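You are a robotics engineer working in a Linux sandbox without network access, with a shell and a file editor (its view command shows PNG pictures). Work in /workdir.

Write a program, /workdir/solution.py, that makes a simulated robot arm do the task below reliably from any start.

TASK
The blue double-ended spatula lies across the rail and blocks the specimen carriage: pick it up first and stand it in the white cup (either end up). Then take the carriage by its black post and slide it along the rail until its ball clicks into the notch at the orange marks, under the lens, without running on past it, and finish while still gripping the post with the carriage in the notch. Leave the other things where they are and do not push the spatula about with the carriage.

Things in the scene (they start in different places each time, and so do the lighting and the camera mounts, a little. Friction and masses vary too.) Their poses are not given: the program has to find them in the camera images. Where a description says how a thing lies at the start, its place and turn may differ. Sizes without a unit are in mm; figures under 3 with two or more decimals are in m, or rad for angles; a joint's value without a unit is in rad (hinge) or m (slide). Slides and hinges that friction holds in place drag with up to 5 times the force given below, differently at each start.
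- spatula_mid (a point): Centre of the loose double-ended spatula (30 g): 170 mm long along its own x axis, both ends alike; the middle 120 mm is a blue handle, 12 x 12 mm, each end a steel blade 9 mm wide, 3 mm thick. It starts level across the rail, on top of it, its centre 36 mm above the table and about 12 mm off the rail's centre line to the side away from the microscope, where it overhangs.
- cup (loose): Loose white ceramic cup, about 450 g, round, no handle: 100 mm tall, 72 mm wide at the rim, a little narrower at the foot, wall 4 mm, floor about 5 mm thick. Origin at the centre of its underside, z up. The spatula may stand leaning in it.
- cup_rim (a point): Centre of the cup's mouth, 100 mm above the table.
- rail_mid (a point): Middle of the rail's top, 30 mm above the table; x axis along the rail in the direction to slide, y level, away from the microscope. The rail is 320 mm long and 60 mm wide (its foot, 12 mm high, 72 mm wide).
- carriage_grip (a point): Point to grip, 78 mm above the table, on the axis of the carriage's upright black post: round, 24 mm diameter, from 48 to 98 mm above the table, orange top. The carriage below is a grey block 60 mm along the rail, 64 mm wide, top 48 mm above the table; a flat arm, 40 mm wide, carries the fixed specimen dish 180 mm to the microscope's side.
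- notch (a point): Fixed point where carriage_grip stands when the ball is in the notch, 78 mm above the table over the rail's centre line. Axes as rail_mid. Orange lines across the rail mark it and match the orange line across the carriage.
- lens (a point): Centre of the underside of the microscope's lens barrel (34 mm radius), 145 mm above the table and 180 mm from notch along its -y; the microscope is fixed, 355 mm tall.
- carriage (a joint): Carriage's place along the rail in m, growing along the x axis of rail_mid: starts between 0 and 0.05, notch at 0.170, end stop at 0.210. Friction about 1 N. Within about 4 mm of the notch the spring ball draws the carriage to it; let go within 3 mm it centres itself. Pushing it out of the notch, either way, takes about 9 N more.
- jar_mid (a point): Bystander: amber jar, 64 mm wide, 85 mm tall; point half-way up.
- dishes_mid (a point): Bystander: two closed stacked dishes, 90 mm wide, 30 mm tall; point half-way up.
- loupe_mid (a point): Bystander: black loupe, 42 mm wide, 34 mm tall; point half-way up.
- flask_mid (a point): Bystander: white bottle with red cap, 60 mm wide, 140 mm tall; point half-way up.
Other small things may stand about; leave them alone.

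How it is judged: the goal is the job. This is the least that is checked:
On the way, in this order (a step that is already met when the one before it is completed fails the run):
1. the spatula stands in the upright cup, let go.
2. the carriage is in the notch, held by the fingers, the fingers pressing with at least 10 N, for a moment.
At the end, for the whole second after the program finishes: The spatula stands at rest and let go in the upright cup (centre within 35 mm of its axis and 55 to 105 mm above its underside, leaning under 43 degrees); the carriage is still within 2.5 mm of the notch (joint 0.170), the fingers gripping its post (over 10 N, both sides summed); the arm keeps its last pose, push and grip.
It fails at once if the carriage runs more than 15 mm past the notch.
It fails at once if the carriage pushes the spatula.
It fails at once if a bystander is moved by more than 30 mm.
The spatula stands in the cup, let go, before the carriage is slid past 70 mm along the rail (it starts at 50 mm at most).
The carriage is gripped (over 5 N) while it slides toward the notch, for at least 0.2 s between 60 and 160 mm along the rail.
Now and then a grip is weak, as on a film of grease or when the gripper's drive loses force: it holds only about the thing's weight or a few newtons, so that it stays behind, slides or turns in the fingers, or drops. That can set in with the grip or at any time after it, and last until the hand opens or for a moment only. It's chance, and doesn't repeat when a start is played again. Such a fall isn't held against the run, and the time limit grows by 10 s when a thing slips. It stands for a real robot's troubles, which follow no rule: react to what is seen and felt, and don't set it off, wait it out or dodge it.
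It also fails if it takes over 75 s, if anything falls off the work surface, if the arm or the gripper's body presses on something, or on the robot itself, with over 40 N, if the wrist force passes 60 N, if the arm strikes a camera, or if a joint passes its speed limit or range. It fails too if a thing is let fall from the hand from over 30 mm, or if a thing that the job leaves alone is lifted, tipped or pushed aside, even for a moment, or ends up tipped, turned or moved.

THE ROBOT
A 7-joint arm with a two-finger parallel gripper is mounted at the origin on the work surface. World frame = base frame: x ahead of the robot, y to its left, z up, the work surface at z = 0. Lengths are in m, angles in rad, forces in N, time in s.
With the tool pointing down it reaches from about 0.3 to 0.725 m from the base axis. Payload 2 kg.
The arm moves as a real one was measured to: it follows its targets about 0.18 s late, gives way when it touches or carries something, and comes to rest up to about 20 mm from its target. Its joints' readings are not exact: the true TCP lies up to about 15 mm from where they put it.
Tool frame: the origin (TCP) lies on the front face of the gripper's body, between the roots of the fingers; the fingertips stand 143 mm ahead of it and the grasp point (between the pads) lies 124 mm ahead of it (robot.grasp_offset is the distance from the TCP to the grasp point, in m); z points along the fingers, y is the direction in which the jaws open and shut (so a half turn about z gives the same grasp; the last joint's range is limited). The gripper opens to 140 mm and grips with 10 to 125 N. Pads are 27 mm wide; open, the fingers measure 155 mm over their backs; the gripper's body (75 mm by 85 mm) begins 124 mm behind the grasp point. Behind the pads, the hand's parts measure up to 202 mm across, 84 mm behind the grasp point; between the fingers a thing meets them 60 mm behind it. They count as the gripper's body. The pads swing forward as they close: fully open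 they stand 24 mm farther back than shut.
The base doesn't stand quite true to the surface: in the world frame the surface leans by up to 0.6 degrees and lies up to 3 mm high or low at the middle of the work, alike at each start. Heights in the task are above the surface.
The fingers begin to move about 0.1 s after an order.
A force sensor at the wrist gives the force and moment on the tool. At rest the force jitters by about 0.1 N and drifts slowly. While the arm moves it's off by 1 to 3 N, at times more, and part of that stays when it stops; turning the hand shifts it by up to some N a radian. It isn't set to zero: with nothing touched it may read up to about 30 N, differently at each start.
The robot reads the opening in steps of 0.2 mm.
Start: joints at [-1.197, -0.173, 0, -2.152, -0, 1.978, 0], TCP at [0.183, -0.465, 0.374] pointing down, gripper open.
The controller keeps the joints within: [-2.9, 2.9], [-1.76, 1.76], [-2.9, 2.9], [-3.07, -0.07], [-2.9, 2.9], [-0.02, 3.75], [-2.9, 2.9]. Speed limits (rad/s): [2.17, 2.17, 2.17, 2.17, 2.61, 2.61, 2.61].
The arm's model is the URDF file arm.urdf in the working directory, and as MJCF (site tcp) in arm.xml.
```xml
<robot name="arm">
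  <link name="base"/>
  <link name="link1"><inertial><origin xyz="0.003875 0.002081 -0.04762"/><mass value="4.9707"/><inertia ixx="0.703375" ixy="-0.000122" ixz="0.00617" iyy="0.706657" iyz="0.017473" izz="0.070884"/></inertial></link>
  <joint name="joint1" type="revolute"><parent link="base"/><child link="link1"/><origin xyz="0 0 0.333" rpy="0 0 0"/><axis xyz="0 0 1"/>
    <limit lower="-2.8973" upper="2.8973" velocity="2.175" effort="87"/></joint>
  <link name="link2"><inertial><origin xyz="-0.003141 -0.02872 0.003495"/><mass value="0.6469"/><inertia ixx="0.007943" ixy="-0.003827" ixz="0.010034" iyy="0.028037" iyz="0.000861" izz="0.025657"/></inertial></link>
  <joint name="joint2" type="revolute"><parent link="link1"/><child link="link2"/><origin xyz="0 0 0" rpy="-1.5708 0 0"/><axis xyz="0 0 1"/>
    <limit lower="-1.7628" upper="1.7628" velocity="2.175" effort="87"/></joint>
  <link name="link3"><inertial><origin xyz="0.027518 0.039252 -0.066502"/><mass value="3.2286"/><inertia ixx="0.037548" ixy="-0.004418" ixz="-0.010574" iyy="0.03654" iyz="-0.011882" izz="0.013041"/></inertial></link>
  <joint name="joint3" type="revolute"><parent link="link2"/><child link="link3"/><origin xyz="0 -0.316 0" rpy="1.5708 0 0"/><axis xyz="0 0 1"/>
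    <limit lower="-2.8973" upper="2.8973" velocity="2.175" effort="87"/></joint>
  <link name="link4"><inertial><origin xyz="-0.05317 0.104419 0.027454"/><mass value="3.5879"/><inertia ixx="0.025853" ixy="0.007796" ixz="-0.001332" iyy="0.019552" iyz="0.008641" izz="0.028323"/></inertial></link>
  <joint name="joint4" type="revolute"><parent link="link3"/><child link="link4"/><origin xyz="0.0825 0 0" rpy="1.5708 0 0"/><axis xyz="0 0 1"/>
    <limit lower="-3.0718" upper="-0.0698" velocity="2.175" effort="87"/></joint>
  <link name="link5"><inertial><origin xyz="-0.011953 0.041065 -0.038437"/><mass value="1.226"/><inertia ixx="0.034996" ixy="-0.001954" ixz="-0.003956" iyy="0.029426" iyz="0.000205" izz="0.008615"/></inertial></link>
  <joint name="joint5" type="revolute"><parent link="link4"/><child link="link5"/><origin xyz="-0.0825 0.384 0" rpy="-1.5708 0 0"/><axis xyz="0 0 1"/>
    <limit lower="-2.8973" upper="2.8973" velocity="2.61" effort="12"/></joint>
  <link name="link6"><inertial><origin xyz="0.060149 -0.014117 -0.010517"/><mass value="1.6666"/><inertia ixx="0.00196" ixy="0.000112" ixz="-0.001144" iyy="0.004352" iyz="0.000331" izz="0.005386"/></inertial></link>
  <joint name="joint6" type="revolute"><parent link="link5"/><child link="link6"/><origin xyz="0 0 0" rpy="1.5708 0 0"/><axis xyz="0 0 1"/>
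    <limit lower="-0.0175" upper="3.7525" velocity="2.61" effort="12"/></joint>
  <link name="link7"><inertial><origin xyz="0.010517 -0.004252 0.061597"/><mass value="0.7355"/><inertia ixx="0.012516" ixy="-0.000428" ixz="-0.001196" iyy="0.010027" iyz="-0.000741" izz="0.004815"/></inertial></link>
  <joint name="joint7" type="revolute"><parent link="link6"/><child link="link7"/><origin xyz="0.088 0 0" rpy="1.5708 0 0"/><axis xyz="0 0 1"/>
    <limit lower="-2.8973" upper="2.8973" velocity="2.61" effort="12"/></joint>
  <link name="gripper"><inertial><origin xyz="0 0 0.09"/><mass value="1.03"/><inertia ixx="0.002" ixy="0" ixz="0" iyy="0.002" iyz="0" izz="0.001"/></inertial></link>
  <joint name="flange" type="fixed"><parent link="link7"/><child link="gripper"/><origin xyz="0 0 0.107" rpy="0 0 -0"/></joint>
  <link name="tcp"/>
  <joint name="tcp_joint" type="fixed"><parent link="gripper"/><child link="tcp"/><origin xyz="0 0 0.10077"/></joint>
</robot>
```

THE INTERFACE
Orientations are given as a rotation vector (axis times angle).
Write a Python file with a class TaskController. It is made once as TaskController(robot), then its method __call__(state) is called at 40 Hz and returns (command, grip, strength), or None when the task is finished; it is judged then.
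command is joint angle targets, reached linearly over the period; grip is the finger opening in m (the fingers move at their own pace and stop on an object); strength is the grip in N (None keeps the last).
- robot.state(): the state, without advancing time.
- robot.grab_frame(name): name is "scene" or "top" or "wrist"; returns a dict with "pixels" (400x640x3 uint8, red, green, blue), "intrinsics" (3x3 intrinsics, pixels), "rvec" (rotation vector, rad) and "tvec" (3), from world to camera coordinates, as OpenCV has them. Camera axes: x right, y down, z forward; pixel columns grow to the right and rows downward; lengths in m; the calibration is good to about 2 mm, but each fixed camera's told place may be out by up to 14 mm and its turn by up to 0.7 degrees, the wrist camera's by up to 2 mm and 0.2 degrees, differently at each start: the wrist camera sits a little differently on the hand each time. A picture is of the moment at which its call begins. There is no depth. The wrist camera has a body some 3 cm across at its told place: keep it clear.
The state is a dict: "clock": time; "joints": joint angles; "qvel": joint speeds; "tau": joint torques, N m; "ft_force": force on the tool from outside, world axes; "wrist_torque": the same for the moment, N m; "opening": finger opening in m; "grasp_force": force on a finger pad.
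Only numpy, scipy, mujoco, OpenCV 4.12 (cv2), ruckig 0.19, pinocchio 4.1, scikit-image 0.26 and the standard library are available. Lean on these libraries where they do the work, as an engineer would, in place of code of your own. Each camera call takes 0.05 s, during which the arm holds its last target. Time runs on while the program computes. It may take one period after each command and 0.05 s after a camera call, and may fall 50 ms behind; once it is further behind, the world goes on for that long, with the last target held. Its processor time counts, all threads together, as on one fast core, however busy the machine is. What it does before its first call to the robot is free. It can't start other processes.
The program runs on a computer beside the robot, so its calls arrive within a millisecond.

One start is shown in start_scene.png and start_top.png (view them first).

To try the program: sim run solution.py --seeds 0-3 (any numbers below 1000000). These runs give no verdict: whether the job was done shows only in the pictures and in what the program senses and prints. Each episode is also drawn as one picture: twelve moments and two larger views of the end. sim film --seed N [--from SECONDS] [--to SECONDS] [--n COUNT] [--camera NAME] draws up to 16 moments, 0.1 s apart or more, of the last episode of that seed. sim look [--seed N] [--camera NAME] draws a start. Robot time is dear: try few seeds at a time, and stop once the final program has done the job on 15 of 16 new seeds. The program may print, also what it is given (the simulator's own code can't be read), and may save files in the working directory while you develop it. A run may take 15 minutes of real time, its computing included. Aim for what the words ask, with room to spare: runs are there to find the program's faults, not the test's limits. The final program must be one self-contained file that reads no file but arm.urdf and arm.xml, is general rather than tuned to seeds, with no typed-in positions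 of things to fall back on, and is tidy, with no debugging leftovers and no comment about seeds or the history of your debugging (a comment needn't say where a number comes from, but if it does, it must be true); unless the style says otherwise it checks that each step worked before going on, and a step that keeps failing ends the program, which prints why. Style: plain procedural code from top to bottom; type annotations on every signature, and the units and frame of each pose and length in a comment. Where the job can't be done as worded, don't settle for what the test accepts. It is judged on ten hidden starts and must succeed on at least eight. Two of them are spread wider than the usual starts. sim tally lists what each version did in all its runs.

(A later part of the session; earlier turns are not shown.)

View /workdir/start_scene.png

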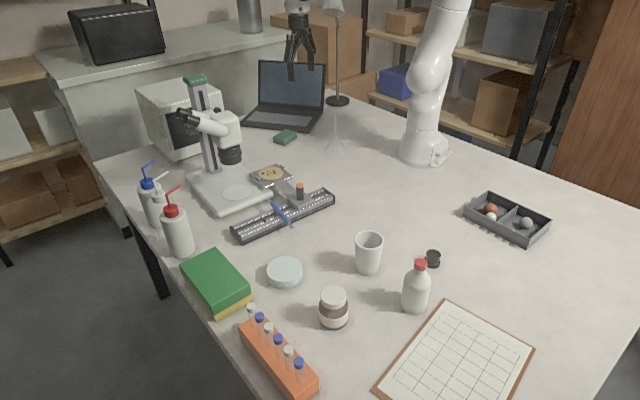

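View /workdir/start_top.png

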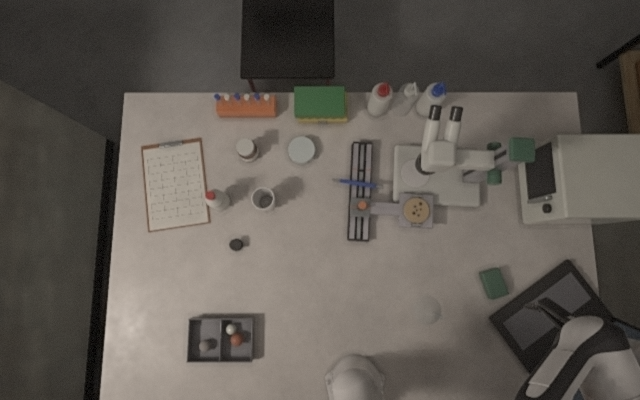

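```bash
cd /workdir; python - <<'E'
s=open('solution.py').read()
def rep(a,b):
    global s
    assert s.count(a)==1,(s.count(a),a); s=s.replace(a,b)
def between(a,b,new):
    global s
    i=s.index(a); j=s.index(b,i) if b else len(s); s=s[:i]+new+s[j:]
rep('''def orange_line(view: View, rail: Rail, height: float, near: float, reach: float) -> float:
    """Where an orange line at this height above the table crosses the microscope's side of the rail:
    m along the rail from its middle, within `reach` of `near`."""
    along = np.arange(near - reach, near + reach, 0.00025)
''','''def orange_line(arm: Arm, rail: Rail, height: float, ahead: float, reach: float) -> float:
    """Take a wrist picture and find the orange line that lies this high above the table, `ahead` of
    the hand give or take `reach` (all m). Returns its place, m along the rail from its middle."""
    view = grab(arm, "wrist")
    rail = rail_between_ends(view, rail, 0.005)
    hand = (forward(arm.state["joints"])[0] - rail.mid) @ level(rail.heading)
    along = hand + ahead + np.arange(-reach, reach, 0.00025)
''')
between('def way_to_go','def slide_carriage','')
rep('''    notch = yield from reach_post(arm, scene)
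''','''    yield from reach_post(arm, scene)
    notch = orange_line(arm, scene.rail, RAIL_HEIGHT, 0.145, 0.06)  # m along the rail from its middle
''')
rep("left = way_to_go(arm, scene, notch)","left = notch - orange_line(arm, scene.rail, CARRIAGE_HEIGHT, 0.0, 0.025)  # m still to go")
rep('''so that pushing needs no friction.
    Returns the place of the orange marks, m along the rail from its middle."""''','''so that pushing needs no friction."""''')
between('''        view = grab(arm, "wrist")
        scene.rail, scene.post = rail''','''        if (yield from move(arm, raised(grasp''','''        scene.rail, scene.post = measure_rail(grab(arm, "wrist"), scene.post, scene.rail.heading)
        grasp = rail_pose(scene.rail, scene.post, POST_GRIP_HEIGHT)
''')
rep("            return notch\n","            return\n")
rep('''        _, descent, low_margin = trace(path[-1], [above, cup_pose(held, scene.cup, yaw, 0.0)], 3)
        margin = min(margin, low_margin)
''','''        low = cup_pose(held, scene.cup, yaw, 0.0)
        _, descent, descent_margin = trace(path[-1], [above, low], 3)
        margin = min(margin, descent_margin, trace(descent[-1], [low, hover_pose(low)], 2)[2])
''')
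open('solution.py','w').write(s)
E
sed -i 's/ way_to_go / orange_line /' dev/wrap.py; python dev/t3.py | tail -10; awk 'length>118{print FILENAME": "FNR": "length}' solution.py; cat -n solution.py | sed -n '1,420p'
```

```bash
cd /workdir; cat -n solution.py | sed -n '421,960p'
```

```text
cup margin [ 0.4954  0.1228 44.    ] gap [0.9186 0.081  9.    ]
rail margin [ 0.4954  0.0898 44.    ] gap [ 1.0274  0.0536 98.    ]
hov margin [ 0.3882  0.0896 74.    ] gap [ 0.9781  0.017  86.    ]
gr margin [  0.3882   0.0099 114.    ] gap [  0.7342   0.0029 108.    ]
carry margin [ 0.3888  0.0231 34.    ] gap [  0.5844   0.0076 108.    ]
ins margin [ 0.2533  0.0144 73.    ] gap [ 0.5455  0.0041 58.    ]
back margin [ 0.2533  0.0144 73.    ] gap [ 0.5455  0.0041 58.    ]
look margin [ 0.2928  0.0957 34.    ] gap [ 0.5648  0.0561 68.    ]
post margin [  0.5146   0.0344 113.    ] gap [ 0.8261  0.0343 83.    ]
notch margin [ 0.5263  0.025  38.    ] gap [ 0.8781  0.0237 71.    ]
     1	"""Stand the spatula in the cup, then slide the specimen carriage into its notch.
     2	
     3	Units are m, rad, N and s. "World" is the base frame as the joint readings give it: the wrist
     4	camera's pose comes from the same readings, so what it measures close up can be reached exactly.
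     5	The "hand" frame is the tool frame moved to the grasp point.
     6	A Pose is (x, y, z, yaw, tilt): the grasp point in the world, the heading of the hand's x axis,
     7	and the turn about the jaw axis that swings the fingers from straight down toward that heading.
     8	Steps that take time are generators: they yield one command for each control period.
     9	"""
    10	from collections import deque
    11	from collections.abc import Generator
    12	from dataclasses import dataclass, field
    13	from itertools import product
    14	from typing import Any
    15	
    16	import cv2
    17	import mujoco
    18	import numpy as np
    19	import pinocchio
    20	from scipy.interpolate import BPoly, CubicSpline
    21	from scipy.ndimage import gaussian_filter1d
    22	from scipy.optimize import least_squares
    23	from scipy.spatial.transform import Rotation
    24	from scipy.stats import theilslopes
    25	
    26	Array = np.ndarray
    27	Pose = np.ndarray
    28	Command = tuple[Array, float, float]
    29	Steps = Generator[Command, None, Any]
    30	
    31	# The robot.
    32	MODEL = mujoco.MjModel.from_xml_path("arm.xml")
    33	DATA = mujoco.MjData(MODEL)
    34	JOINT_LOW, JOINT_HIGH = MODEL.jnt_range.T  # rad
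    35	PERIOD = 0.025  # s
    36	GRASP_OFFSET = 0.124  # m, from the TCP along the tool's z
    37	REACH = 0.83  # m from the base; things are not looked for beyond it
    38	JOINT_SPEED = np.array([1.4] * 4 + [1.8] * 3)  # rad/s, the most a move asks for
    39	JOINT_ACCELERATION = 4.0  # rad/s^2, likewise
    40	STRENGTH = 50.0  # N
    41	CLOSING_SPEED = 0.08  # m/s
    42	FIRM_GRIP = 15.0  # N on a pad; less is a weak grip
    43	TRIES = 5
    44	
    45	# A model of the arm's servo: springs and dampers on the joints and on the tool, and dry friction.
    46	JOINT_STIFFNESS = np.array([40.0, 30, 50, 25, 35, 25, 10])  # N m/rad
    47	JOINT_DAMPING = np.array([4.0, 6, 5, 5, 3, 2, 1])  # N m s/rad
    48	TOOL_STIFFNESS = np.array([400.0, 400, 400, 15, 15, 15])  # N/m and N m/rad
    49	TOOL_DAMPING = np.array([37.0, 37, 37, 2, 2, 2])  # N s/m and N m s/rad
    50	JOINT_FRICTION = np.array([0.65, 0.7, 0.55, 0.95, 0.75, 0.8, 0.45])  # N m
    51	SERVO_DELAY = 4  # periods
    52	
    53	# Sizes of the things, m. Heights are above the table.
    54	HALF_SPATULA, HALF_HANDLE, HANDLE_WIDTH, SPATULA_HEIGHT = 0.085, 0.060, 0.012, 0.036
    55	CUP_HEIGHT, CUP_FLOOR, CUP_RADIUS, CUP_MOUTH = 0.100, 0.005, 0.036, 0.032
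    56	RAIL_LENGTH, RAIL_HEIGHT, CARRIAGE_HEIGHT = 0.320, 0.030, 0.048
    57	POST_RADIUS, POST_HEIGHT, POST_GRIP_HEIGHT = 0.012, 0.098, 0.080
    58	HOLD_OFFSET = 0.047  # from the spatula's centre to where it is held, so the fingers stay above the cup
    59	TIP_ABOVE_CUP = 0.125  # above the cup's floor, where the aim is checked
    60	SPATULA_OPENING, POST_OPENING = 0.044, 0.060
    61	UP = np.array([0.0, 0.0, 1.0])
    62	
    63	# Spheres that cover the hand at SPATULA_OPENING: x, y, z in the hand frame and radius, m.
    64	HAND_SPHERES = np.array(
    65	    [(sx * x, sy * y, z, radius)
    66	     for x, y, z, radius in [(0.012, 0.023, 0.017, 0.002), (0.012, 0.029, 0.017, 0.002),
    67	                             (0.010, 0.026, 0.004, 0.006), (0.010, 0.027, -0.010, 0.008),
    68	                             (0.009, 0.028, -0.025, 0.012), (0.009, 0.040, -0.045, 0.018),
    69	                             (0.009, 0.020, -0.065, 0.022), (0.009, 0.050, -0.070, 0.022),
    70	                             (0.009, 0.025, -0.095, 0.025), (0.009, 0.068, -0.100, 0.025),
    71	                             (0.020, 0.025, -0.140, 0.035), (0.000, 0.000, -0.200, 0.060)]
    72	     for sx in (-1, 1) for sy in (-1, 1)] + [(-0.065, 0.023, -0.205, 0.035)])
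    73	WRIST_SPHERES = [("link7", 0.07), ("link6", 0.11)]  # body and radius about its origin, m
    74	
    75	
    76	class StepFailed(Exception):
    77	    """A step did not work and the program cannot go on."""
    78	
    79	
    80	@dataclass
    81	class Arm:
    82	    """The robot and what it was last told."""
    83	    robot: Any
    84	    state: dict
    85	    pose: Pose  # where the hand is meant to be
    86	    trail: deque  # the last few reference joint angles, rad, newest last
    87	    trim: Array = field(default_factory=lambda: np.zeros(7))  # integral correction, rad
    88	    opening: float = SPATULA_OPENING  # m
    89	    compliant: bool = False  # True while the hand is tied to the rail: errors are then not fought
    90	    camera_shift: dict = field(default_factory=dict)  # correction of a fixed camera's place, world, m
    91	
    92	
    93	@dataclass
    94	class View:
    95	    """One picture and its camera."""
    96	    pixels: Array  # RGB, white-balanced
    97	    matrix: Array  # takes a world direction to homogeneous pixels
    98	    centre: Array  # the camera's place, world, m
    99	    fixed: bool
   100	
   101	
   102	@dataclass
   103	class Spatula:
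   104	    """The spatula's pose: in the world when it lies, in the hand frame when it is held."""
   105	    centre: Array  # m
   106	    axis: Array  # unit vector; when held, toward the free end
   107	
   108	
   109	@dataclass
   110	class Rail:
   111	    """The rail's pose in the world."""
   112	    mid: Array  # middle of its top, m
   113	    heading: float  # of the direction to slide, rad
   114	
   115	
   116	@dataclass
   117	class Scene:
   118	    """What is known of the things that do not move by themselves."""
   119	    rail: Rail
   120	    post: Array  # centre of the post's top, world, m
   121	    cup: Array  # centre of the cup's mouth, world, m
   122	    bystanders: list = field(default_factory=list)  # rows as in obstacles()
   123	
   124	
   125	# ---------------------------------------------------------------- kinematics
   126	
   127	def level(heading: float) -> Array:
   128	    """The level unit vector with this heading, world."""
   129	    return np.array([np.cos(heading), np.sin(heading), 0.0])
   130	
   131	
   132	def hand_rotation(yaw: float, tilt: float) -> Array:
   133	    """The hand's axes, as columns in the world."""
   134	    ahead = level(yaw)
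   135	    return np.column_stack([ahead * np.cos(tilt) + UP * np.sin(tilt), level(yaw - np.pi / 2),
   136	                            ahead * np.sin(tilt) - UP * np.cos(tilt)])
   137	
   138	
   139	def forward(joints: Array) -> tuple[Array, Array]:
   140	    """The grasp point (m) and the hand's axes, in the world. Leaves DATA at these joints."""
   141	    DATA.qpos[:] = joints
   142	    mujoco.mj_kinematics(MODEL, DATA)
   143	    mujoco.mj_comPos(MODEL, DATA)
   144	    rotation = DATA.site_xmat[0].reshape(3, 3).copy()
   145	    return DATA.site_xpos[0] + GRASP_OFFSET * rotation[:, 2], rotation
   146	
   147	
   148	def jacobian(point: Array) -> Array:
   149	    """The 6 x 7 Jacobian of a point of the hand (world, m) at the joints last given to forward()."""
   150	    matrix = np.zeros((6, 7))
   151	    mujoco.mj_jac(MODEL, DATA, matrix[:3], matrix[3:], point, MODEL.body("gripper").id)
   152	    return matrix
   153	
   154	
   155	def inverse(pose: Pose, joints: Array) -> tuple[Array, float]:
   156	    """Joints for a pose, near the given ones and with the elbow upright, and the error left (m, rad)."""
   157	    wanted = hand_rotation(*pose[3:])
   158	    elbow = 0.05 * np.eye(7)[2]
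   159	    for _ in range(12):
   160	        point, rotation = forward(joints)
   161	        error = np.r_[pose[:3] - point, pinocchio.log3(wanted @ rotation.T), -elbow @ joints]
   162	        if np.abs(error).max() < 1e-5:
   163	            break
   164	        matrix = np.vstack([jacobian(point), elbow])
   165	        step = np.linalg.solve(matrix.T @ matrix + 1e-5 * np.eye(7), matrix.T @ error)
   166	        joints = joints + step * min(1.0, 0.4 / np.abs(step).max())
   167	    return joints, float(np.abs(error[:6]).max())
   168	
   169	
   170	def trace(joints: Array, poses: list[Pose], count: int) -> tuple[Array, Array, float]:
   171	    """Poses and joints along the Bezier curve of these control poses, and the least margin (rad)
   172	    to a joint limit or a straight wrist; the margin is negative if the arm cannot follow."""
   173	    curve = BPoly(np.array(poses)[:, None], [0, 1])(np.linspace(0, 1, count))
   174	    path, margin = [], np.inf
   175	    for pose in curve:
   176	        joints, error = inverse(pose, joints)
   177	        path.append(joints)
   178	        margin = min(margin, *(joints - JOINT_LOW), *(JOINT_HIGH - joints), 3.05 - joints[5])
   179	        if error > 1e-3:
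   180	            margin = -1.0
   181	    return curve, np.array(path), margin
   182	
   183	
   184	# ---------------------------------------------------------------- motion
   185	
   186	def servo(arm: Arm, reference: Array) -> Command:
   187	    """The command that makes the joints follow the reference (rad) despite lag and friction."""
   188	    arm.trail.append(reference)
   189	    speed = (reference - arm.trail[-2]) / PERIOD
   190	    acceleration = (reference - 2 * arm.trail[-2] + arm.trail[-3]) / PERIOD ** 2
   191	    error = np.zeros(7) if arm.compliant else arm.trail[0] - arm.state["joints"]
   192	    arm.trim += 2.5 * PERIOD * np.clip(error, -0.01, 0.01)
   193	    forward(reference)
   194	    tool = jacobian(DATA.site_xpos[0])
   195	    torque = np.zeros(7)
   196	    mujoco.mj_crb(MODEL, DATA)
   197	    mujoco.mj_mulM(MODEL, DATA, torque, acceleration)
   198	    torque += JOINT_DAMPING * speed + tool.T @ (TOOL_DAMPING * (tool @ speed))
   199	    torque += 0.8 * JOINT_FRICTION * np.clip(speed / 0.02 + error / 0.003, -1, 1)
   200	    stiffness = np.diag(JOINT_STIFFNESS) + tool.T @ (TOOL_STIFFNESS[:, None] * tool)
   201	    target = arm.trail[-2] + arm.trim + 0.5 * error + np.linalg.solve(stiffness, torque)
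   202	    return np.clip(target, JOINT_LOW + 0.03, JOINT_HIGH - 0.03), arm.opening, STRENGTH
   203	
   204	
   205	def hold(arm: Arm, seconds: float) -> Steps:
   206	    """Stay at the pose; returns the mean wrist force (world, N) of the last 0.15 s."""
   207	    forces = []
   208	    for _ in range(round(seconds / PERIOD)):
   209	        yield servo(arm, arm.trail[-1])
   210	        forces.append(arm.state["ft_force"])
   211	    return np.mean(forces[-6:], axis=0)
   212	
   213	
   214	def move(arm: Arm, *poses: Pose, speed: float = 0.5, guard: float = 25.0, settle: float = 0.3) -> Steps:
   215	    """Follow the Bezier curve from the present pose through these control poses, at up to `speed`
   216	    (m/s). Stops and returns False if the wrist force changes by more than `guard` (N)."""
   217	    curve, path, margin = trace(arm.trail[-1], [arm.pose, *poses], 25)
   218	    if margin < 0.03:
   219	        raise StepFailed(f"the arm cannot reach the pose {np.round(poses[-1], 3)}")
   220	    effort = np.hypot(np.linalg.norm(np.diff(curve[:, :3], axis=0), axis=1) / speed,
   221	                      np.linalg.norm(np.diff(path, axis=0) / JOINT_SPEED, axis=1) / 2)
   222	    progress = np.r_[0, np.cumsum(effort + 0.2 * effort.mean() + 1e-9)]
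   223	    spline = CubicSpline(progress / progress[-1], np.hstack([curve, path]))
   224	    share = np.linspace(0, 1, 60)
   225	    timing = np.polynomial.Polynomial([0, 0, 0, 10, -15, 6])  # least jerk
   226	    rate = np.gradient(spline(timing(share)), share, axis=0)
   227	    seconds = max(0.3, np.linalg.norm(rate[:, :3], axis=1).max() / speed,
   228	                  np.abs(rate[:, 5:] / JOINT_SPEED).max(),
   229	                  np.sqrt(np.abs(np.gradient(rate[:, 5:], share, axis=0)).max() / JOINT_ACCELERATION))
   230	    samples = spline(timing(np.linspace(0, 1, int(seconds / PERIOD) + 2)))
   231	    tare = force = np.array(arm.state["ft_force"])
   232	    for index in range(1, len(samples) + round(settle / PERIOD)):
   233	        sample = samples[min(index, len(samples) - 1)]
   234	        arm.pose = sample[:5]
   235	        yield servo(arm, sample[5:])
   236	        force = 0.6 * force + 0.4 * arm.state["ft_force"]
   237	        if np.linalg.norm(force - tare) > guard:
   238	            sample = samples[np.clip(index - SERVO_DELAY - 2, 0, len(samples) - 1)]
   239	            arm.pose = sample[:5]
   240	            arm.trail.extend([sample[5:]] * arm.trail.maxlen)
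   241	            yield from hold(arm, 0.2)
   242	            return False
   243	    return True
   244	
   245	
   246	def travel(arm: Arm, *poses: Pose, speed: float = 0.5, settle: float = 0.3) -> Steps:
   247	    """A move through free space."""
   248	    if not (yield from move(arm, *poses, speed=speed, settle=settle)):
   249	        raise StepFailed("the hand ran into something")
   250	
   251	
   252	def shifted(pose: Pose, offset: Array) -> Pose:
   253	    """The pose moved by an offset (world, m)."""
   254	    return pose + np.r_[offset, 0.0, 0.0]
   255	
   256	
   257	def raised(pose: Pose, height: float) -> Pose:
   258	    """The pose moved straight up to at least this height (world z, m)."""
   259	    return shifted(pose, UP * max(0.0, height - pose[2]))
   260	
   261	
   262	def is_empty(arm: Arm) -> bool:
   263	    """Whether the fingers have shut on nothing."""
   264	    return arm.state["opening"] < 0.004
   265	
   266	
   267	def is_gripping(arm: Arm, width: float) -> bool:
   268	    """Whether the fingers press firmly on something of this width (m); the pads give by about 2 mm."""
   269	    return abs(arm.state["opening"] + 0.002 - width) < 0.005 and arm.state["grasp_force"] > FIRM_GRIP
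   270	
   271	
   272	def open_to(arm: Arm, opening: float) -> Steps:
   273	    """Open the fingers to this width (m)."""
   274	    arm.opening = opening
   275	    yield from hold(arm, 0.4)
   276	
   277	
   278	def grip(arm: Arm, width: float) -> Steps:
   279	    """Get a firm grip on the thing of this width (m) between the fingers, opening and closing again
   280	    if the grip is weak. Returns whether that worked."""
   281	    for _ in range(TRIES):
   282	        if is_gripping(arm, width) or is_empty(arm):
   283	            break
   284	        if arm.opening == 0.0:
   285	            print("The grip is weak: gripping again.")
   286	            yield from open_to(arm, width + 0.02)
   287	        while arm.opening > width - 0.004:
   288	            arm.opening -= CLOSING_SPEED * PERIOD
   289	            yield from hold(arm, PERIOD)
   290	        arm.opening = 0.0
   291	        yield from hold(arm, 0.35)
   292	    return is_gripping(arm, width)
   293	
   294	
   295	# ---------------------------------------------------------------- pictures
   296	
   297	def grab(arm: Arm, name: str) -> View:
   298	    """Take a picture."""
   299	    frame = arm.robot.grab_frame(name)
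   300	    rotation = Rotation.from_rotvec(frame["rvec"]).as_matrix()
   301	    pixels = frame["pixels"].astype(np.float32)
   302	    sparse = pixels[::8, ::8] + 1
   303	    pixels /= np.median(sparse / sparse.mean(axis=2, keepdims=True), axis=(0, 1))
   304	    centre = -rotation.T @ frame["tvec"] + arm.camera_shift.get(name, 0.0)
   305	    return View(pixels, frame["intrinsics"] @ rotation, centre, name != "wrist")
   306	
   307	
   308	def project(view: View, points: Array) -> Array:
   309	    """The pixels of world points (m)."""
   310	    image = (points - view.centre) @ view.matrix.T
   311	    return image[..., :2] / image[..., 2:]
   312	
   313	
   314	def on_plane(view: View, pixels: Array, height: float) -> Array:
   315	    """The world points (m) at this height that are seen at these pixels."""
   316	    rays = np.insert(pixels, 2, 1.0, axis=-1) @ np.linalg.inv(view.matrix).T
   317	    return view.centre + rays * (height - view.centre[2]) / rays[..., 2:]
   318	
   319	
   320	def lookup(image: Array, pixels: Array) -> Array:
   321	    """The image's values at a 2-D array of pixels."""
   322	    return cv2.remap(image, pixels.astype(np.float32), None, cv2.INTER_LINEAR,
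   323	                     borderMode=cv2.BORDER_REPLICATE)
   324	
   325	
   326	def grid(origin: Array, heading: float, along: Array, across: Array) -> Array:
   327	    """A level grid of world points (m) about the origin, indexed [along the heading, to its left]."""
   328	    return origin + along[:, None, None] * level(heading) + across[:, None] * level(heading + np.pi / 2)
   329	
   330	
   331	def shade(view: View) -> Array:
   332	    """Log brightness, so that contrasts do not depend on the light."""
   333	    return np.log(cv2.cvtColor(view.pixels, cv2.COLOR_RGB2GRAY) + 15)
   334	
   335	
   336	def blueness(view: View) -> Array:
   337	    """About 0.3 on the spatula's handle and 0 on grey."""
   338	    red, green, blue = cv2.split(view.pixels)
   339	    return (blue - np.maximum(red, green)) / (blue + 20)
   340	
   341	
   342	def orangeness(view: View) -> Array:
   343	    """About 0.3 on orange, and 0 on grey and on red."""
   344	    red, green, blue = cv2.split(view.pixels)
   345	    return np.maximum(np.minimum(red - green, 2.5 * (green - blue)), 0) / (red + 20)
   346	
   347	
   348	def best_spot(points: Array, score: Array, near: Array, reach: float) -> tuple[Array, float]:
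   349	    """The grid point (world, m) that scores highest within `reach` (m) of `near`, and its score."""
   350	    allowed = (np.linalg.norm(points - near, axis=2) < reach) & (np.linalg.norm(points[..., :2], axis=2) < REACH)
   351	    score = np.where(allowed, score, -np.inf)
   352	    best = np.unravel_index(score.argmax(), score.shape)
   353	    return points[best], float(score[best])
   354	
   355	
   356	def find_disc(view: View, image: Array, near: Array, reach: float, radius: float) -> tuple[Array, float]:
   357	    """The centre (world, m) and the contrast of the level disc of this radius (m) that stands out
   358	    most in the image, at the height of `near` and within `reach` (m) of it."""
   359	    step = radius / 12
   360	    span = np.arange(-reach - 2 * radius, reach + 2 * radius, step)
   361	    points = grid(near, 0.0, span, span)
   362	    distance = np.hypot(*np.mgrid[-20:21, -20:21])
   363	    inside, outside = distance <= 12, (distance > 12) & (distance <= 20)
   364	    score = cv2.filter2D(lookup(image, project(view, points)), -1,
   365	                         inside / inside.sum() - outside / outside.sum())
   366	    return best_spot(points, score, near, reach)
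   367	
   368	
   369	def find_post(view: View, near: Array, reach: float) -> Array:
   370	    """The centre of the post's orange top (world, m), at the height of `near`."""
   371	    post, contrast = find_disc(view, orangeness(view), near, reach, POST_RADIUS)
   372	    if contrast < 0.04:
   373	        raise StepFailed("the carriage's post is not to be seen")
   374	    return post
   375	
   376	
   377	def find_cup(view: View, near: Array, reach: float) -> tuple[Array, float]:
   378	    """The rough centre (world, m) and the score of the best light ring of the cup's size that is dark
   379	    inside and has table round it, at the height of `near` and within `reach` (m) of it."""
   380	    step = 0.003
   381	    span = np.arange(-reach - 0.045, reach + 0.045, step)
   382	    points = grid(near, 0.0, span, span)
   383	    plan = lookup(shade(view), project(view, points))
   384	    plan -= np.median(plan)
   385	    score = np.zeros_like(plan)
   386	    for angle in np.linspace(0, 2 * np.pi, 24, endpoint=False):
   387	        inner, rim, outer = (
   388	            cv2.warpAffine(plan, np.c_[np.eye(2), level(angle)[:2] * radius / step], plan.shape,
   389	                           borderMode=cv2.BORDER_REPLICATE) for radius in (0.027, 0.034, 0.041))
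   390	        score += np.clip(rim - inner, -0.15, 0.4) + np.clip(rim - outer, -0.03, 0.08)
   391	        score -= np.clip(-rim, 0, 1) + np.minimum(np.abs(outer), 0.5) / 2
   392	    return best_spot(points, score / 24, near, reach)
   393	
   394	
   395	def measure_cup(view: View, near: Array) -> Array | None:
   396	    """The centre of the cup's mouth (world, m) in a wrist view, within about 12 mm of `near`. It fits
   397	    the rim as a thin bright ring, which shadows do not mimic; its apparent size gives its height."""
   398	    spokes = np.array([level(angle) for angle in np.linspace(0, 2 * np.pi, 48, endpoint=False)])
   399	    radii = np.arange(0.010, 0.060, 0.0002)
   400	    image, centre, radius = shade(view), near, (CUP_MOUTH + CUP_RADIUS) / 2
   401	    for slack, growth in ((0.012, 0.002), (0.003, 0.001), (0.001, 0.0005)):  # search ranges, m
   402	        pixels = project(view, centre + spokes[:, None] * radii[:, None])
   403	        profiles = gaussian_filter1d(lookup(image, pixels), 3)
   404	        ridge = sum(np.tanh((profiles - np.roll(profiles, gap, axis=1)) / 0.1) for gap in (-19, 19)) / 2
   405	        moves = np.linspace(-slack, slack, 17)
   406	        rings = np.array(list(product(moves, moves, radius + np.linspace(-growth, growth, 11))))
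   407	        columns = np.rint((rings[:, :2] @ spokes[:, :2].T + rings[:, 2:] - radii[0]) / 0.0002).astype(int)
   408	        scores = ridge[np.arange(len(spokes)), columns].mean(axis=1)
   409	        *offset, radius = rings[scores.argmax()]
   410	        centre = centre + (*offset, 0.0)
   411	    if scores.max() < 0.45 or project(view, centre + spokes * CUP_RADIUS).min() < 0:
   412	        return None
   413	    return view.centre + (centre - view.centre) * (CUP_MOUTH + CUP_RADIUS) / 2 / radius
   414	
   415	
   416	def find_bystanders(top: View, side: View, rail: Rail) -> list[tuple]:
   417	    """The bystanders on the cup's side of the rail, each told by its colour, as obstacle rows."""
   418	    red, green, blue = cv2.split(top.pixels)
   419	    scarlet = red > 1.35 * np.maximum(green, blue)
   420	    pale_blue = np.minimum(green, blue) > 1.025 * red
```

```text
   421	    red, green, blue = cv2.split(side.pixels)
   422	    darkness = np.percentile(shade(side), 75) - shade(side)
   423	    amber = (red > 1.1 * green) & (red < 1.35 * green) & (darkness > 0.35)
   424	    black = (red < 1.1 * green) & (darkness > 0.55)
   425	    kinds = [  # view, mask, least contrast; height and radius of the patch, and of the thing, m
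   426	        (top, scarlet, 0.3, 0.135, 0.014, 0.140, 0.030),  # bottle
   427	        (side, amber, 0.15, 0.040, 0.036, 0.085, 0.032),  # jar
   428	        (top, pale_blue, 0.4, 0.030, 0.045, 0.030, 0.045),  # dishes
   429	        (side, black, 0.45, 0.017, 0.028, 0.034, 0.021)]  # loupe
   430	    middle = (rail.mid + 0.42 * level(rail.heading + np.pi / 2))[:2]
   431	    rows = []
   432	    for view, mask, least, patch_height, patch_radius, height, radius in kinds:
   433	        near = np.r_[middle, top_of(rail, patch_height)]
   434	        spot, contrast = find_disc(view, mask.astype(np.float32), near, 0.36, patch_radius)
   435	        if contrast > least:
   436	            rows.append((*spot[:2], 0.0, 0.0, 0.0, radius + 0.008, top_of(rail, height)))
   437	    return rows
   438	
   439	
   440	def rail_heading(view: View, post: Array, headings: Array) -> float:
   441	    """Which of the headings (world) shows the rail's two dark slots running on from the post."""
   442	    image = shade(view)
   443	    foot = post - UP * (POST_HEIGHT - RAIL_HEIGHT)
   444	    scores = []
   445	    for heading in headings:
   446	        lanes = grid(foot, heading, np.arange(0.04, 0.21, 0.004), np.array([-0.02, -0.01, 0.01, 0.02]))
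   447	        strips = lookup(image, project(view, lanes))
   448	        scores.append(np.clip(strips[:, [0, 3]] - strips[:, [1, 2]], -0.4, 0.4).mean())
   449	    if max(scores) < 0.1:
   450	        raise StepFailed("the rail is not to be seen")
   451	    return float(headings[np.argmax(scores)])
   452	
   453	
   454	def rail_between_ends(view: View, rail: Rail, reach: float) -> Rail:
   455	    """The rail moved along itself, by up to `reach` (m), to lie between its two dark end caps in a
   456	    wrist view; their apparent distance gives its height."""
   457	    step = 0.00025
   458	    along = np.arange(-0.175 - reach, 0.175 + reach, step)
   459	    strip = grid(rail.mid, rail.heading, along, np.linspace(-0.026, -0.018, 7))
   460	    slope = gaussian_filter1d(lookup(shade(view), project(view, strip)).mean(axis=1), 3, order=1)
   461	    rise, fall = np.sqrt(np.maximum(slope, 0)), np.sqrt(np.maximum(-slope, 0))
   462	    lengths = range(int(0.94 * RAIL_LENGTH / step), int(1.06 * RAIL_LENGTH / step))
   463	    length = max(lengths, key=lambda count: (rise[:-count] * fall[count:]).max())
   464	    start = int((rise[:-length] * fall[length:]).argmax())
   465	    mid = rail.mid + level(rail.heading) * (along[start] + length * step / 2)
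   466	    return Rail(view.centre + (mid - view.centre) * RAIL_LENGTH / (length * step), rail.heading)
   467	
   468	
   469	def measure_rail(view: View, post: Array, heading: float) -> tuple[Rail, Array]:
   470	    """The rail and the post's top (world, m) in a wrist view, from rough values of both."""
   471	    post = find_post(view, post, 0.06)
   472	    heading = rail_heading(view, post, heading + np.radians(np.arange(-6, 6, 0.5)))
   473	    foot = post - UP * (POST_HEIGHT - RAIL_HEIGHT)
   474	    along, across = np.arange(0.04, 0.205, 0.002), np.arange(-0.02, 0.02, 0.00025)
   475	    slope = gaussian_filter1d(lookup(shade(view), project(view, grid(foot, heading, along, across))),
   476	                              3, order=1)
   477	    gap = 110  # grid steps between the outer edges of the two slots
   478	    centres = across[(slope[:, gap:] - slope[:, :-gap]).argmax(axis=1) + gap // 2]
   479	    turn, offset = theilslopes(centres, along)[:2]
   480	    origin = foot + level(heading + np.pi / 2) * offset
   481	    rail = rail_between_ends(view, Rail(origin + level(heading + turn) * 0.075, heading + turn), 0.04)
   482	    return rail, find_post(view, on_plane(view, project(view, post), top_of(rail, POST_HEIGHT)), 0.03)
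   483	
   484	
   485	def top_of(rail: Rail, height: float) -> float:
   486	    """The world z (m) of something this high above the table beside the rail."""
   487	    return rail.mid[2] - RAIL_HEIGHT + height
   488	
   489	
   490	def orange_line(arm: Arm, rail: Rail, height: float, ahead: float, reach: float) -> float:
   491	    """Take a wrist picture and find the orange line that lies this high above the table, `ahead` of
   492	    the hand give or take `reach` (all m). Returns its place, m along the rail from its middle."""
   493	    view = grab(arm, "wrist")
   494	    rail = rail_between_ends(view, rail, 0.005)
   495	    hand = (forward(arm.state["joints"])[0] - rail.mid) @ level(rail.heading)
   496	    along = hand + ahead + np.arange(-reach, reach, 0.00025)
   497	    strip = grid(np.r_[rail.mid[:2], top_of(rail, height)], rail.heading, along,
   498	                 np.linspace(-0.028, -0.020, 7))
   499	    red, _, blue = lookup(view.pixels, project(view, strip)).mean(axis=1).T
   500	    warmth = gaussian_filter1d((red - blue) / (red + 20), 4)
   501	    warmth -= np.median(warmth)
   502	    if warmth.max() < 0.03:
   503	        raise StepFailed("an orange line on the rail or the carriage is not to be seen")
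   504	    weights = np.maximum(warmth - warmth.max() / 2, 0) * (np.abs(along - along[warmth.argmax()]) < 0.005)
   505	    return float(np.average(along, weights=weights))
   506	
   507	
   508	def blue_bars(view: View) -> list[tuple[Array, float]]:
   509	    """Each blue patch of moderate size, as its two ends (2 x 2) and its width, in pixels."""
   510	    blue = blueness(view)
   511	    mask = cv2.GaussianBlur(blue, (0, 0), 0.8) > (0.07 if view.fixed else 0.10)
   512	    count, labels, stats, _ = cv2.connectedComponentsWithStats(mask.astype(np.uint8))
   513	    bars = []
   514	    for label in range(1, count):
   515	        left, top, columns, rows, area = stats[label]
   516	        if not 20 < area < 6000:
   517	            continue
   518	        window = np.s_[top:top + rows, left:left + columns]
   519	        values = blue[window] * (labels[window] == label)
   520	        peak = np.percentile(values[values > 0], 80)
   521	        points = np.argwhere(values > peak / 2)[:, ::-1] + (left, top)
   522	        if peak < 0.11 or len(points) < 10:
   523	            continue
   524	        centre = points.mean(axis=0)
   525	        spread, axes = np.linalg.eigh(np.cov(points.T))
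   526	        along = (points - centre) @ axes[:, 1]
   527	        span = np.arange(along.min() - 3, along.max() + 3, 0.1)
   528	        line = centre + span[:, None] * axes[:, 1]
   529	        profile = lookup(blue, line[:, None] + np.arange(-1, 2)[:, None] * axes[:, 0]).mean(axis=1)
   530	        inside = np.flatnonzero(profile > min(peak, profile.max()) / 2)
   531	        if len(inside) > 30:
   532	            bars.append((line[inside[[0, -1]]], float(np.sqrt(12 * spread[0]))))
   533	    return bars
   534	
   535	
   536	def bar_near(view: View, point: Array, reach: float) -> Array | None:
   537	    """The ends (pixels) of the longest thin blue patch seen within `reach` (m) of a world point."""
   538	    pixel = project(view, point)
   539	    scale = np.linalg.norm(view.matrix[0] - view.matrix[2] * (view.matrix[0] @ view.matrix[2]))
   540	    scale /= (point - view.centre) @ view.matrix[2]  # pixels per m at the point
   541	    found = [ends for ends, width in blue_bars(view) if width < 0.028 * scale
   542	             and np.linalg.norm(np.linspace(*ends, 20) - pixel, axis=1).min() < reach * scale]
   543	    return max(found, key=lambda ends: np.linalg.norm(ends[1] - ends[0]), default=None)
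   544	
   545	
   546	def spot_spatula(view: View, height: float) -> Array | None:
   547	    """The centre (world, m) of the blue patch in reach that is most like a handle at this height."""
   548	    best, least = None, 0.06
   549	    for ends, width in blue_bars(view):
   550	        points = on_plane(view, ends, height)
   551	        length = np.linalg.norm(points[1] - points[0])
   552	        centre = points.mean(axis=0)
   553	        mismatch = abs(length - 2 * HALF_HANDLE)
   554	        slim = width < 0.33 * np.linalg.norm(ends[1] - ends[0])
   555	        if slim and mismatch < least and centre[0] > 0.1 and np.hypot(*centre[:2]) < REACH:
   556	            best, least = centre, mismatch
   557	    return best
   558	
   559	
   560	def handle_ends(view: View, spatula: Spatula) -> Array:
   561	    """The pixels at which the two ends of the handle's outline appear, for a spatula in the world."""
   562	    ends = spatula.centre + np.outer([-HALF_HANDLE, HALF_HANDLE], spatula.axis)
   563	    side = np.cross(UP, spatula.axis)
   564	    side /= np.linalg.norm(side) + 1e-9
   565	    corners = np.array([a * side + b * np.cross(spatula.axis, side) for a in (-1, 1) for b in (-1, 1)])
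   566	    pixels = project(view, ends)
   567	    along = (pixels[1] - pixels[0]) / np.linalg.norm(pixels[1] - pixels[0])
   568	    beyond = (project(view, ends[:, None] + 0.004 * corners) - pixels[:, None]) @ along
   569	    return pixels + np.outer([beyond[0].min(), beyond[1].max()], along)
   570	
   571	
   572	def measure_spatula(views: list[View], near: Array, table: float) -> Spatula | None:
   573	    """The lying spatula in the world, near a rough centre (m) and above the table (world z, m).
   574	    The last view, from the wrist, gives its place; the others mainly tell whether it slopes."""
   575	    seen = [(view, ends) for view in views if (ends := bar_near(view, near, 0.06)) is not None]
   576	    if not seen or seen[-1][0] is not views[-1]:
   577	        return None
   578	
   579	    def spatula(x: Array) -> Spatula:
   580	        return Spatula(x[:3], level(x[3]) * np.cos(x[4]) + UP * np.sin(x[4]))
   581	
   582	    def misfit(x: Array, slope_doubt: float) -> Array:
   583	        errors = [x[4] / slope_doubt]
   584	        for view, ends in seen:
   585	            model = handle_ends(view, spatula(x))
   586	            along = (model[1] - model[0]) / np.linalg.norm(model[1] - model[0])
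   587	            first, second = model - ends[::1 if (ends[1] - ends[0]) @ along > 0 else -1]
   588	            place, length, turn = (4.0, 4.0, 1.0) if view.fixed else (2.0, 0.7, 0.7)  # doubts, pixels
   589	            errors += [*(first + second) / 2 / (0.5 if view is views[-1] else place),
   590	                       (second - first) @ along / length, (second - first) @ (along[::-1] * (-1, 1)) / turn]
   591	        return np.array(errors)
   592	
   593	    first, second = on_plane(views[-1], seen[-1][1], max(near[2], table + 0.01))
   594	    lowest = np.array([-np.inf, -np.inf, table, -np.inf, -np.inf])
   595	    fit = np.r_[(first + second) / 2, np.arctan2(*(second - first)[1::-1]), 0.0]
   596	    for slope_doubt in (0.5, 0.005):  # a slope too small to be real is taken as level
   597	        fit = least_squares(misfit, fit, args=(slope_doubt,), bounds=(lowest, np.inf), loss="soft_l1",
   598	                            x_scale="jac", max_nfev=25).x
   599	        if abs(fit[4]) > 0.08:
   600	            break
   601	    return spatula(fit)
   602	
   603	
   604	def held_bar(arm: Arm, view: View) -> Array | None:
   605	    """The ends (pixels) of what shows of the handle in the fingers, the free end last.
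   606	    None if the free end does not stand clear of the fingers in this view."""
   607	    point, _ = forward(arm.state["joints"])
   608	    ends = bar_near(view, point, 0.05)
   609	    if ends is None:
   610	        return None
   611	    distances = np.linalg.norm(ends - project(view, point), axis=1)
   612	    ends = ends[np.argsort(distances)]
   613	    clear = distances.max() > 18 if view.fixed else ends[1, 1] < project(view, point)[1] - 28
   614	    return ends if clear else None
   615	
   616	
   617	def in_world(arm: Arm, held: Spatula) -> Spatula:
   618	    """A held spatula's pose in the world."""
   619	    point, rotation = forward(arm.state["joints"])
   620	    return Spatula(point + rotation @ held.centre, rotation @ held.axis)
   621	
   622	
   623	def is_seated(arm: Arm, held: Spatula, view: View) -> bool:
   624	    """Whether a wrist view shows the handle's free end where this pose in the hand puts it."""
   625	    ends = held_bar(arm, view)
   626	    return ends is not None and np.linalg.norm(ends[1] - handle_ends(view, in_world(arm, held))[1]) < 5.0
   627	
   628	
   629	def measure_held(arm: Arm, held: Spatula, views: list[View], turn_doubt: float) -> Spatula | None:
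   630	    """The spatula in the hand frame, after it may have slid between the pads and turned by about
   631	    `turn_doubt` (rad) from its last known pose there."""
   632	    seen = [(view, ends) for view in views if (ends := held_bar(arm, view)) is not None]
   633	    if not seen:
   634	        return None
   635	    angle = np.arctan2(held.axis[2], -held.axis[0])
   636	    overhang = held.centre @ held.axis
   637	    pivot = (held.centre - overhang * held.axis) * (1, 0, 1)
   638	
   639	    def spatula(x: Array) -> Spatula:
   640	        turn, along, across, sideways = x
   641	        axis = np.array([-np.cos(angle + turn), 0.0, np.sin(angle + turn)])
   642	        return Spatula(pivot + (overhang + along) * axis + (axis[2] * across, sideways, -axis[0] * across), axis)
   643	
   644	    def misfit(x: Array) -> Array:
   645	        errors = list(x / (turn_doubt, 0.010, 0.003, 0.002))
   646	        for view, ends in seen:
   647	            model = handle_ends(view, in_world(arm, spatula(x)))
   648	            along = (model[1] - model[0]) / np.linalg.norm(model[1] - model[0])
   649	            place, turn = (3.0, 1.0) if view.fixed else (1.0, 5.0)  # doubts, pixels
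   650	            errors += [*(model[1] - ends[1]) / place, (ends[1] - ends[0]) @ (along[::-1] * (-1, 1)) / turn]
   651	        return np.array(errors)
   652	
   653	    possible = np.array([np.pi, 0.05, 0.012, 0.003])
   654	    fits = [least_squares(misfit, [turn, 0, 0, 0], bounds=(-possible, possible), loss="soft_l1",
   655	                          x_scale=possible, max_nfev=30) for turn in (0.01, turn_doubt)]
   656	    return spatula(min(fits, key=lambda fit: fit.cost).x)
   657	
   658	
   659	# ---------------------------------------------------------------- planning
   660	
   661	def obstacles(scene: Scene) -> Array:
   662	    """Rounded boxes that stand on the table, as rows of: centre x and y (world), heading,
   663	    half length, half width, radius added all round, world z of the top; m and rad. The cup is last."""
   664	    rail = scene.rail
   665	    post = (scene.post - rail.mid) @ level(rail.heading)
   666	    parts = [  # centre along and to the left of the rail's middle, half sizes, radius, height; m
< truncated lines 247-293 >
...e that holds the handle near its back end, the fingers leaning toward the free end by
   714	    `angle` (rad) from square and the handle `depth` (m) ahead of the grasp point."""
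   715	    bearing = np.arctan2(spatula.centre[1], spatula.centre[0])
   716	    yaw = bearing + np.angle(-(spatula.axis[0] + 1j * spatula.axis[1]) * np.exp(-1j * bearing))
   717	    tilt = -np.arcsin(spatula.axis[2]) - angle
   718	    point = spatula.centre - HOLD_OFFSET * spatula.axis - depth * hand_rotation(yaw, tilt)[:, 2]
   719	    return np.r_[point, yaw, tilt]
   720	
   721	
   722	def hover_pose(grasp: Pose) -> Pose:
   723	    """The pose above and behind a grasp from which the whole handle shows between the fingers."""
   724	    return shifted(grasp, 0.05 * UP - 0.05 * hand_rotation(*grasp[3:])[:, 2])
   725	
   726	
   727	def way_to(start: Pose, goal: Pose) -> list[Pose]:
   728	    """Control poses to the goal that do the travelling and turning up high and upright."""
   729	    height = max(start[2], goal[2] + 0.02)
   730	    return [np.r_[pose[:2], height, pose[3], 0.0] for pose in (start, goal)] + [goal]
   731	
   732	
   733	def plan_grasp(arm: Arm, scene: Scene, spatula: Spatula, ends: tuple[int, ...]) -> tuple[Spatula, Pose]:
   734	    """The spatula with its axis toward the free end, and the grasp. The more the fingers lean now,
   735	    the less the hand has to tip at the cup; `ends` are the signs of the axis to consider."""
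   736	    boxes = obstacles(scene)
   737	    table = top_of(scene.rail, 0.0)
   738	    underside = spatula.centre[2] - abs(spatula.axis[2]) * HALF_HANDLE - HANDLE_WIDTH / 2
   739	    if underside < table + 0.010:
   740	        table = underside
   741	    options = []
   742	    for sign, angle in product(ends, np.radians([35, 30, 25, 20, 15, 10, 5])):
   743	        option = Spatula(spatula.centre, sign * spatula.axis)
   744	        hover = hover_pose(grasp_pose(option, angle, 0.0))
   745	        _, path, margin = trace(arm.trail[-1], [arm.pose, *way_to(arm.pose, hover)], 8)
   746	        if margin < 0.1:
   747	            continue
   748	        on_the_way = min(clearance(joints, boxes, table) for joints in path[1:])
   749	        for depth in np.arange(0.004, 0.0195, 0.0015):
   750	            pose = grasp_pose(option, angle, depth)
   751	            _, (*_, joints), margin = trace(path[-1], [hover, pose], 2)
   752	            gap = min(clearance(joints, boxes, table), on_the_way - 0.005)
   753	            if margin > 0.1:
   754	                room = 400 * min(gap, 0.001) + 30 * min(gap, 0.006)
   755	                merit = room + angle - 15 * depth - 0.05 * abs(pose[3] - arm.pose[3])
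   756	                options.append((merit, gap, option, pose))
   757	    if not options:
   758	        raise StepFailed("the spatula lies out of reach")
   759	    _, gap, option, pose = max(options, key=lambda entry: entry[0])
   760	    if gap < -0.004:
   761	        raise StepFailed("there is no room for the fingers where the spatula lies")
   762	    return option, pose
   763	
   764	
   765	def cup_pose(held: Spatula, cup: Array, yaw: float, tip_height: float) -> Pose:
   766	    """The pose that holds the spatula nearly upright, aimed through the middle of the cup, its lower
   767	    tip this high (m) above the cup's floor. A slight lean spares the hand some tilt."""
   768	    upright = np.pi / 2 - np.arctan2(held.axis[2], -held.axis[0])
   769	    tilt = upright - np.clip(upright - np.radians(45), 0, np.radians(13))
   770	    rotation = hand_rotation(yaw, tilt)
   771	    axis = rotation @ held.axis
   772	    tip = cup - UP * 0.05 + axis * (CUP_FLOOR + tip_height - CUP_HEIGHT + 0.05) / axis[2]
   773	    return np.r_[tip - rotation @ (held.centre + HALF_SPATULA * held.axis), yaw, tilt]
   774	
   775	
   776	def plan_carry(arm: Arm, scene: Scene, held: Spatula) -> list[Pose]:
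   777	    """Control poses from here to above the cup, with the heading that leaves most room there."""
   778	    boxes = obstacles(scene)[:-1]
   779	    bearing = np.arctan2(scene.cup[1], scene.cup[0])
   780	    options = []
   781	    for yaw in bearing + np.radians([45, 60, 75, 90, 105, -45, -60, -75, -90, -105]):
   782	        above = cup_pose(held, scene.cup, yaw, TIP_ABOVE_CUP)
   783	        poses = way_to(arm.pose, above)
   784	        _, path, margin = trace(arm.trail[-1], [arm.pose, *poses], 12)
   785	        low = cup_pose(held, scene.cup, yaw, 0.0)
   786	        _, descent, descent_margin = trace(path[-1], [above, low], 3)
   787	        margin = min(margin, descent_margin, trace(descent[-1], [low, hover_pose(low)], 2)[2])
   788	        if margin > 0.08:
   789	            gap = min(clearance(joints, boxes, top_of(scene.rail, 0.0)) for joints in [*path[4:], *descent])
   790	            merit = 40 * min(gap, 0.04) + 2 * min(margin, 0.3) - 0.2 * abs(yaw - arm.pose[3])
   791	            options.append((merit, gap, poses))
   792	    best = max(options, key=lambda entry: entry[0], default=None)
   793	    if best is None or best[1] < -0.005:
   794	        raise StepFailed("there is no clear way to bring the spatula over the cup")
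   795	    return best[2]
   796	
   797	
   798	# ---------------------------------------------------------------- the job
   799	
   800	def survey(arm: Arm) -> Steps:
   801	    """Find the things from the top camera, then measure the cup and the rail from close up.
   802	    Returns the scene and the spatula's rough centre (world, m)."""
   803	    top, side = grab(arm, "top"), grab(arm, "scene")
   804	    centre = spot_spatula(top, SPATULA_HEIGHT)
   805	    if centre is None:
   806	        raise StepFailed("the spatula is not to be seen")
   807	    post = find_post(top, np.r_[centre[:2], POST_HEIGHT], 0.18)
   808	    heading = rail_heading(top, post, np.arctan2(*(centre - post)[1::-1]) + np.radians(np.arange(-40, 40)))
   809	    cup, _ = find_cup(top, np.r_[(centre + 0.25 * level(heading + np.pi / 2))[:2], CUP_HEIGHT], 0.45)
   810	    scene = Scene(Rail(np.r_[centre[:2], RAIL_HEIGHT], heading), post, cup)
   811	
   812	    over_cup = look_pose(scene, cup, 0.24)
   813	    high = np.r_[0.8 * arm.pose[:2], 0.55, arm.pose[3:]]  # clears the microscope
   814	    yield from travel(arm, high, raised(over_cup, 0.5), over_cup, speed=0.7, settle=0.4)
   815	    cup_view = grab(arm, "wrist")
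   816	    scene.cup = measure_cup(cup_view, find_cup(cup_view, cup, 0.06)[0])
   817	    if scene.cup is None:
   818	        raise StepFailed("the cup is not to be seen")
   819	
   820	    beside_rail = post + 0.06 * level(heading) + 0.07 * level(heading + np.pi / 2)
   821	    yield from travel(arm, rail_pose(scene.rail, beside_rail, 0.19), settle=0.4)
   822	    view = grab(arm, "wrist")
   823	    scene.rail, scene.post = measure_rail(view, post, heading)
   824	    rim = top_of(scene.rail, CUP_HEIGHT)
   825	    scene.cup = on_plane(cup_view, project(cup_view, scene.cup), np.clip(scene.cup[2], rim - 0.007, rim + 0.003))
   826	    ends = bar_near(view, centre, 0.06)
   827	    if ends is None:
   828	        raise StepFailed("the spatula is not to be seen from the wrist")
   829	    centre = on_plane(view, ends, top_of(scene.rail, SPATULA_HEIGHT)).mean(axis=0)
   830	
   831	    # Shift each fixed camera sideways so that it sees the spatula where the wrist camera does.
   832	    for name, camera in (("top", top), ("scene", side)):
   833	        ends = bar_near(camera, centre, 0.06)
   834	        if ends is not None:
   835	            ray, wanted = on_plane(camera, ends, centre[2]).mean(axis=0) - camera.centre, centre - camera.centre
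   836	            arm.camera_shift[name] = wanted - ray * (wanted @ ray) / (ray @ ray)
   837	            camera.centre += arm.camera_shift[name]
   838	    scene.bystanders = find_bystanders(top, side, scene.rail)
   839	    return scene, centre
   840	
   841	
   842	def search_spatula(arm: Arm, scene: Scene) -> Steps:
   843	    """Find a spatula that got away and bring the wrist camera over it. Returns its rough centre
   844	    (world, m). If the arm hides it, the hand goes up, and then aside."""
   845	    overhead = np.r_[arm.pose[:2], 0.33, arm.pose[3], 0.0]
   846	    aside = np.r_[0.38 * level(np.arctan2(scene.cup[1], scene.cup[0]) + 0.8)[:2], 0.35, arm.pose[3], 0.0]
   847	    for pose in (None, overhead, aside):
   848	        if pose is not None:
   849	            yield from travel(arm, *way_to(arm.pose, pose))
   850	        for name in ("top", "wrist", "scene"):
   851	            centre = spot_spatula(grab(arm, name), top_of(scene.rail, 0.02))
   852	            if centre is not None:
   853	                look = look_pose(scene, centre - 0.05 * level(scene.rail.heading), 0.21)
   854	                yield from travel(arm, *way_to(arm.pose, look), settle=0.4)
   855	                return centre
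   856	    raise StepFailed("the spatula got away and is not to be seen")
   857	
   858	
   859	def reach_spatula(arm: Arm, scene: Scene, centre: Array) -> Steps:
   860	    """Put the open fingers round the spatula that lies in view near this world point (m).
   861	    Returns its pose in the world, or None if the fingers did not get there."""
   862	    table = top_of(scene.rail, 0.0)
   863	    views = [grab(arm, name) for name in ("scene", "top", "wrist")]
   864	    spatula = measure_spatula(views, centre, table)
   865	    if spatula is None:
   866	        return None
   867	    spatula, grasp = plan_grasp(arm, scene, spatula, (1, -1))
   868	    yield from travel(arm, *way_to(arm.pose, hover_pose(grasp)), settle=0.4)
   869	    closer = measure_spatula(views + [grab(arm, "wrist")], spatula.centre, table)
   870	    if closer is not None:
   871	        spatula, grasp = plan_grasp(arm, scene, closer, (int(np.sign(closer.axis @ spatula.axis)),))
   872	
   873	    near = shifted(grasp, 0.015 * UP)
   874	    if not (yield from move(arm, hover_pose(grasp), near, speed=0.15, guard=8.0, settle=0.15)):
   875	        return None
   876	    sink = 0.003 if spatula.centre[2] < table + 0.015 else 0.0  # on the table, feel for it with the fingertips
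   877	    if not (yield from move(arm, shifted(grasp, -sink * UP), speed=0.04, guard=5.0)):
   878	        yield from travel(arm, shifted(arm.pose, 0.002 * UP))
   879	    return spatula if arm.pose[2] < grasp[2] + 0.009 else None
   880	
   881	
   882	def lift_spatula(arm: Arm, spatula: Spatula) -> Steps:
   883	    """Grip the spatula (world) and lift it a little. Returns its pose in the hand frame, or None,
   884	    having put it down again, if it does not come along as it should."""
   885	    if not (yield from grip(arm, HANDLE_WIDTH)):
   886	        return None
   887	    point, rotation = forward(arm.state["joints"])
   888	    axis = spatula.axis @ rotation * (1, 0, 1)
   889	    held = Spatula((spatula.centre - point) @ rotation * (1, 0, 1), axis / np.linalg.norm(axis))
   890	    held = measure_held(arm, held, [grab(arm, "wrist")], 0.02)
   891	    if held is None:
   892	        return None
   893	    grasp = arm.pose
   894	    yield from travel(arm, shifted(grasp, 0.02 * UP), speed=0.1, settle=0.2)
   895	    if is_gripping(arm, HANDLE_WIDTH) and is_seated(arm, held, grab(arm, "wrist")):
   896	        return held
   897	    if not is_empty(arm):
   898	        yield from move(arm, shifted(grasp, 0.002 * UP), speed=0.05, guard=5.0)
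   899	    return None
   900	
   901	
   902	def enters_cup(arm: Arm, held: Spatula, cup: Array) -> bool:
   903	    """False if the wrist camera shows the lowered handle passing before or behind the cup, whose mouth
   904	    is at this world point (m). Inside the cup it shows down to the near rim, or to its own end."""
   905	    view = grab(arm, "wrist")
   906	    ends = held_bar(arm, view)
   907	    near_rim = project(view, cup - CUP_MOUTH * level(arm.pose[3]))
   908	    expected_row = max(near_rim[1], handle_ends(view, in_world(arm, held))[1, 1])
   909	    return ends is None or abs(ends[1, 1] - expected_row) < 20
   910	
   911	
   912	def touch_down(arm: Arm, lowest: Pose) -> Steps:
   913	    """Lower the hand toward this pose until what it holds is felt to stand on something."""
   914	    tare = yield from hold(arm, 0.15)
   915	    for _ in range(TRIES):
   916	        if (yield from move(arm, lowest, speed=0.03, guard=3.0, settle=0.1)):
   917	            return
   918	        if (yield from hold(arm, 0.1))[2] - tare[2] > 1.5:
   919	            return
   920	
   921	
   922	def stand_spatula(arm: Arm, scene: Scene, held: Spatula) -> Steps:
   923	    """Carry the held spatula (hand frame) to the cup and lower it onto the cup's floor, aiming anew
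   924	    whenever it has shifted in the fingers. Returns early if it drops."""
   925	    yield from travel(arm, *plan_carry(arm, scene, held), speed=0.35)
   926	    for _ in range(2 * TRIES):
   927	        if is_empty(arm):
   928	            return
   929	        view = grab(arm, "wrist")
   930	        cup = measure_cup(view, scene.cup) if arm.pose[4] > 0.5 else None  # else the fingers hide it
   931	        if cup is not None and np.linalg.norm(cup - scene.cup) < 0.018:
   932	            scene.cup = cup
   933	        if not is_seated(arm, held, view):
   934	            print("The spatula has shifted in the fingers: aiming anew.")
   935	            held = measure_held(arm, held, [grab(arm, "scene"), grab(arm, "top"), view], 1.0) or held
   936	        above, low, floor = (cup_pose(held, scene.cup, arm.pose[3], height)
   937	                             for height in (TIP_ABOVE_CUP, 0.012, -0.008))
   938	        if np.linalg.norm(above[:3] - arm.pose[:3]) < 0.015 and abs(above[4] - arm.pose[4]) < 0.1:
   939	            yield from move(arm, above, above, low, speed=0.13, guard=6.0, settle=0.15)
   940	            if arm.pose[2] < low[2] + 0.008 and enters_cup(arm, held, scene.cup):
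   941	                yield from touch_down(arm, floor)
   942	                return
   943	        yield from travel(arm, above, speed=0.2)
   944	    raise StepFailed("the spatula would not go into the cup")
   945	
   946	
   947	def is_in_cup(arm: Arm, scene: Scene) -> Steps:
   948	    """Look straight down into the cup; returns whether the spatula stands in it."""
   949	    yield from travel(arm, *way_to(arm.pose, look_pose(scene, scene.cup, 0.26)))
   950	    view = grab(arm, "wrist")
   951	    ends = bar_near(view, scene.cup, CUP_MOUTH - HANDLE_WIDTH / 2)
   952	    if ends is None:
   953	        return False
   954	    first, second = on_plane(view, ends, scene.cup[2])
   955	    steep = np.linalg.norm(first - second) < 0.1  # lying across the rim it would show its full length
   956	    return steep and np.linalg.norm((first + second) / 2 - scene.cup) < 0.045
   957	
   958	
   959	def clear_rail(arm: Arm, scene: Scene, centre: Array) -> Steps:
   960	    """Get the spatula, which lies in view near this world point (m), to stand in the cup."""
```

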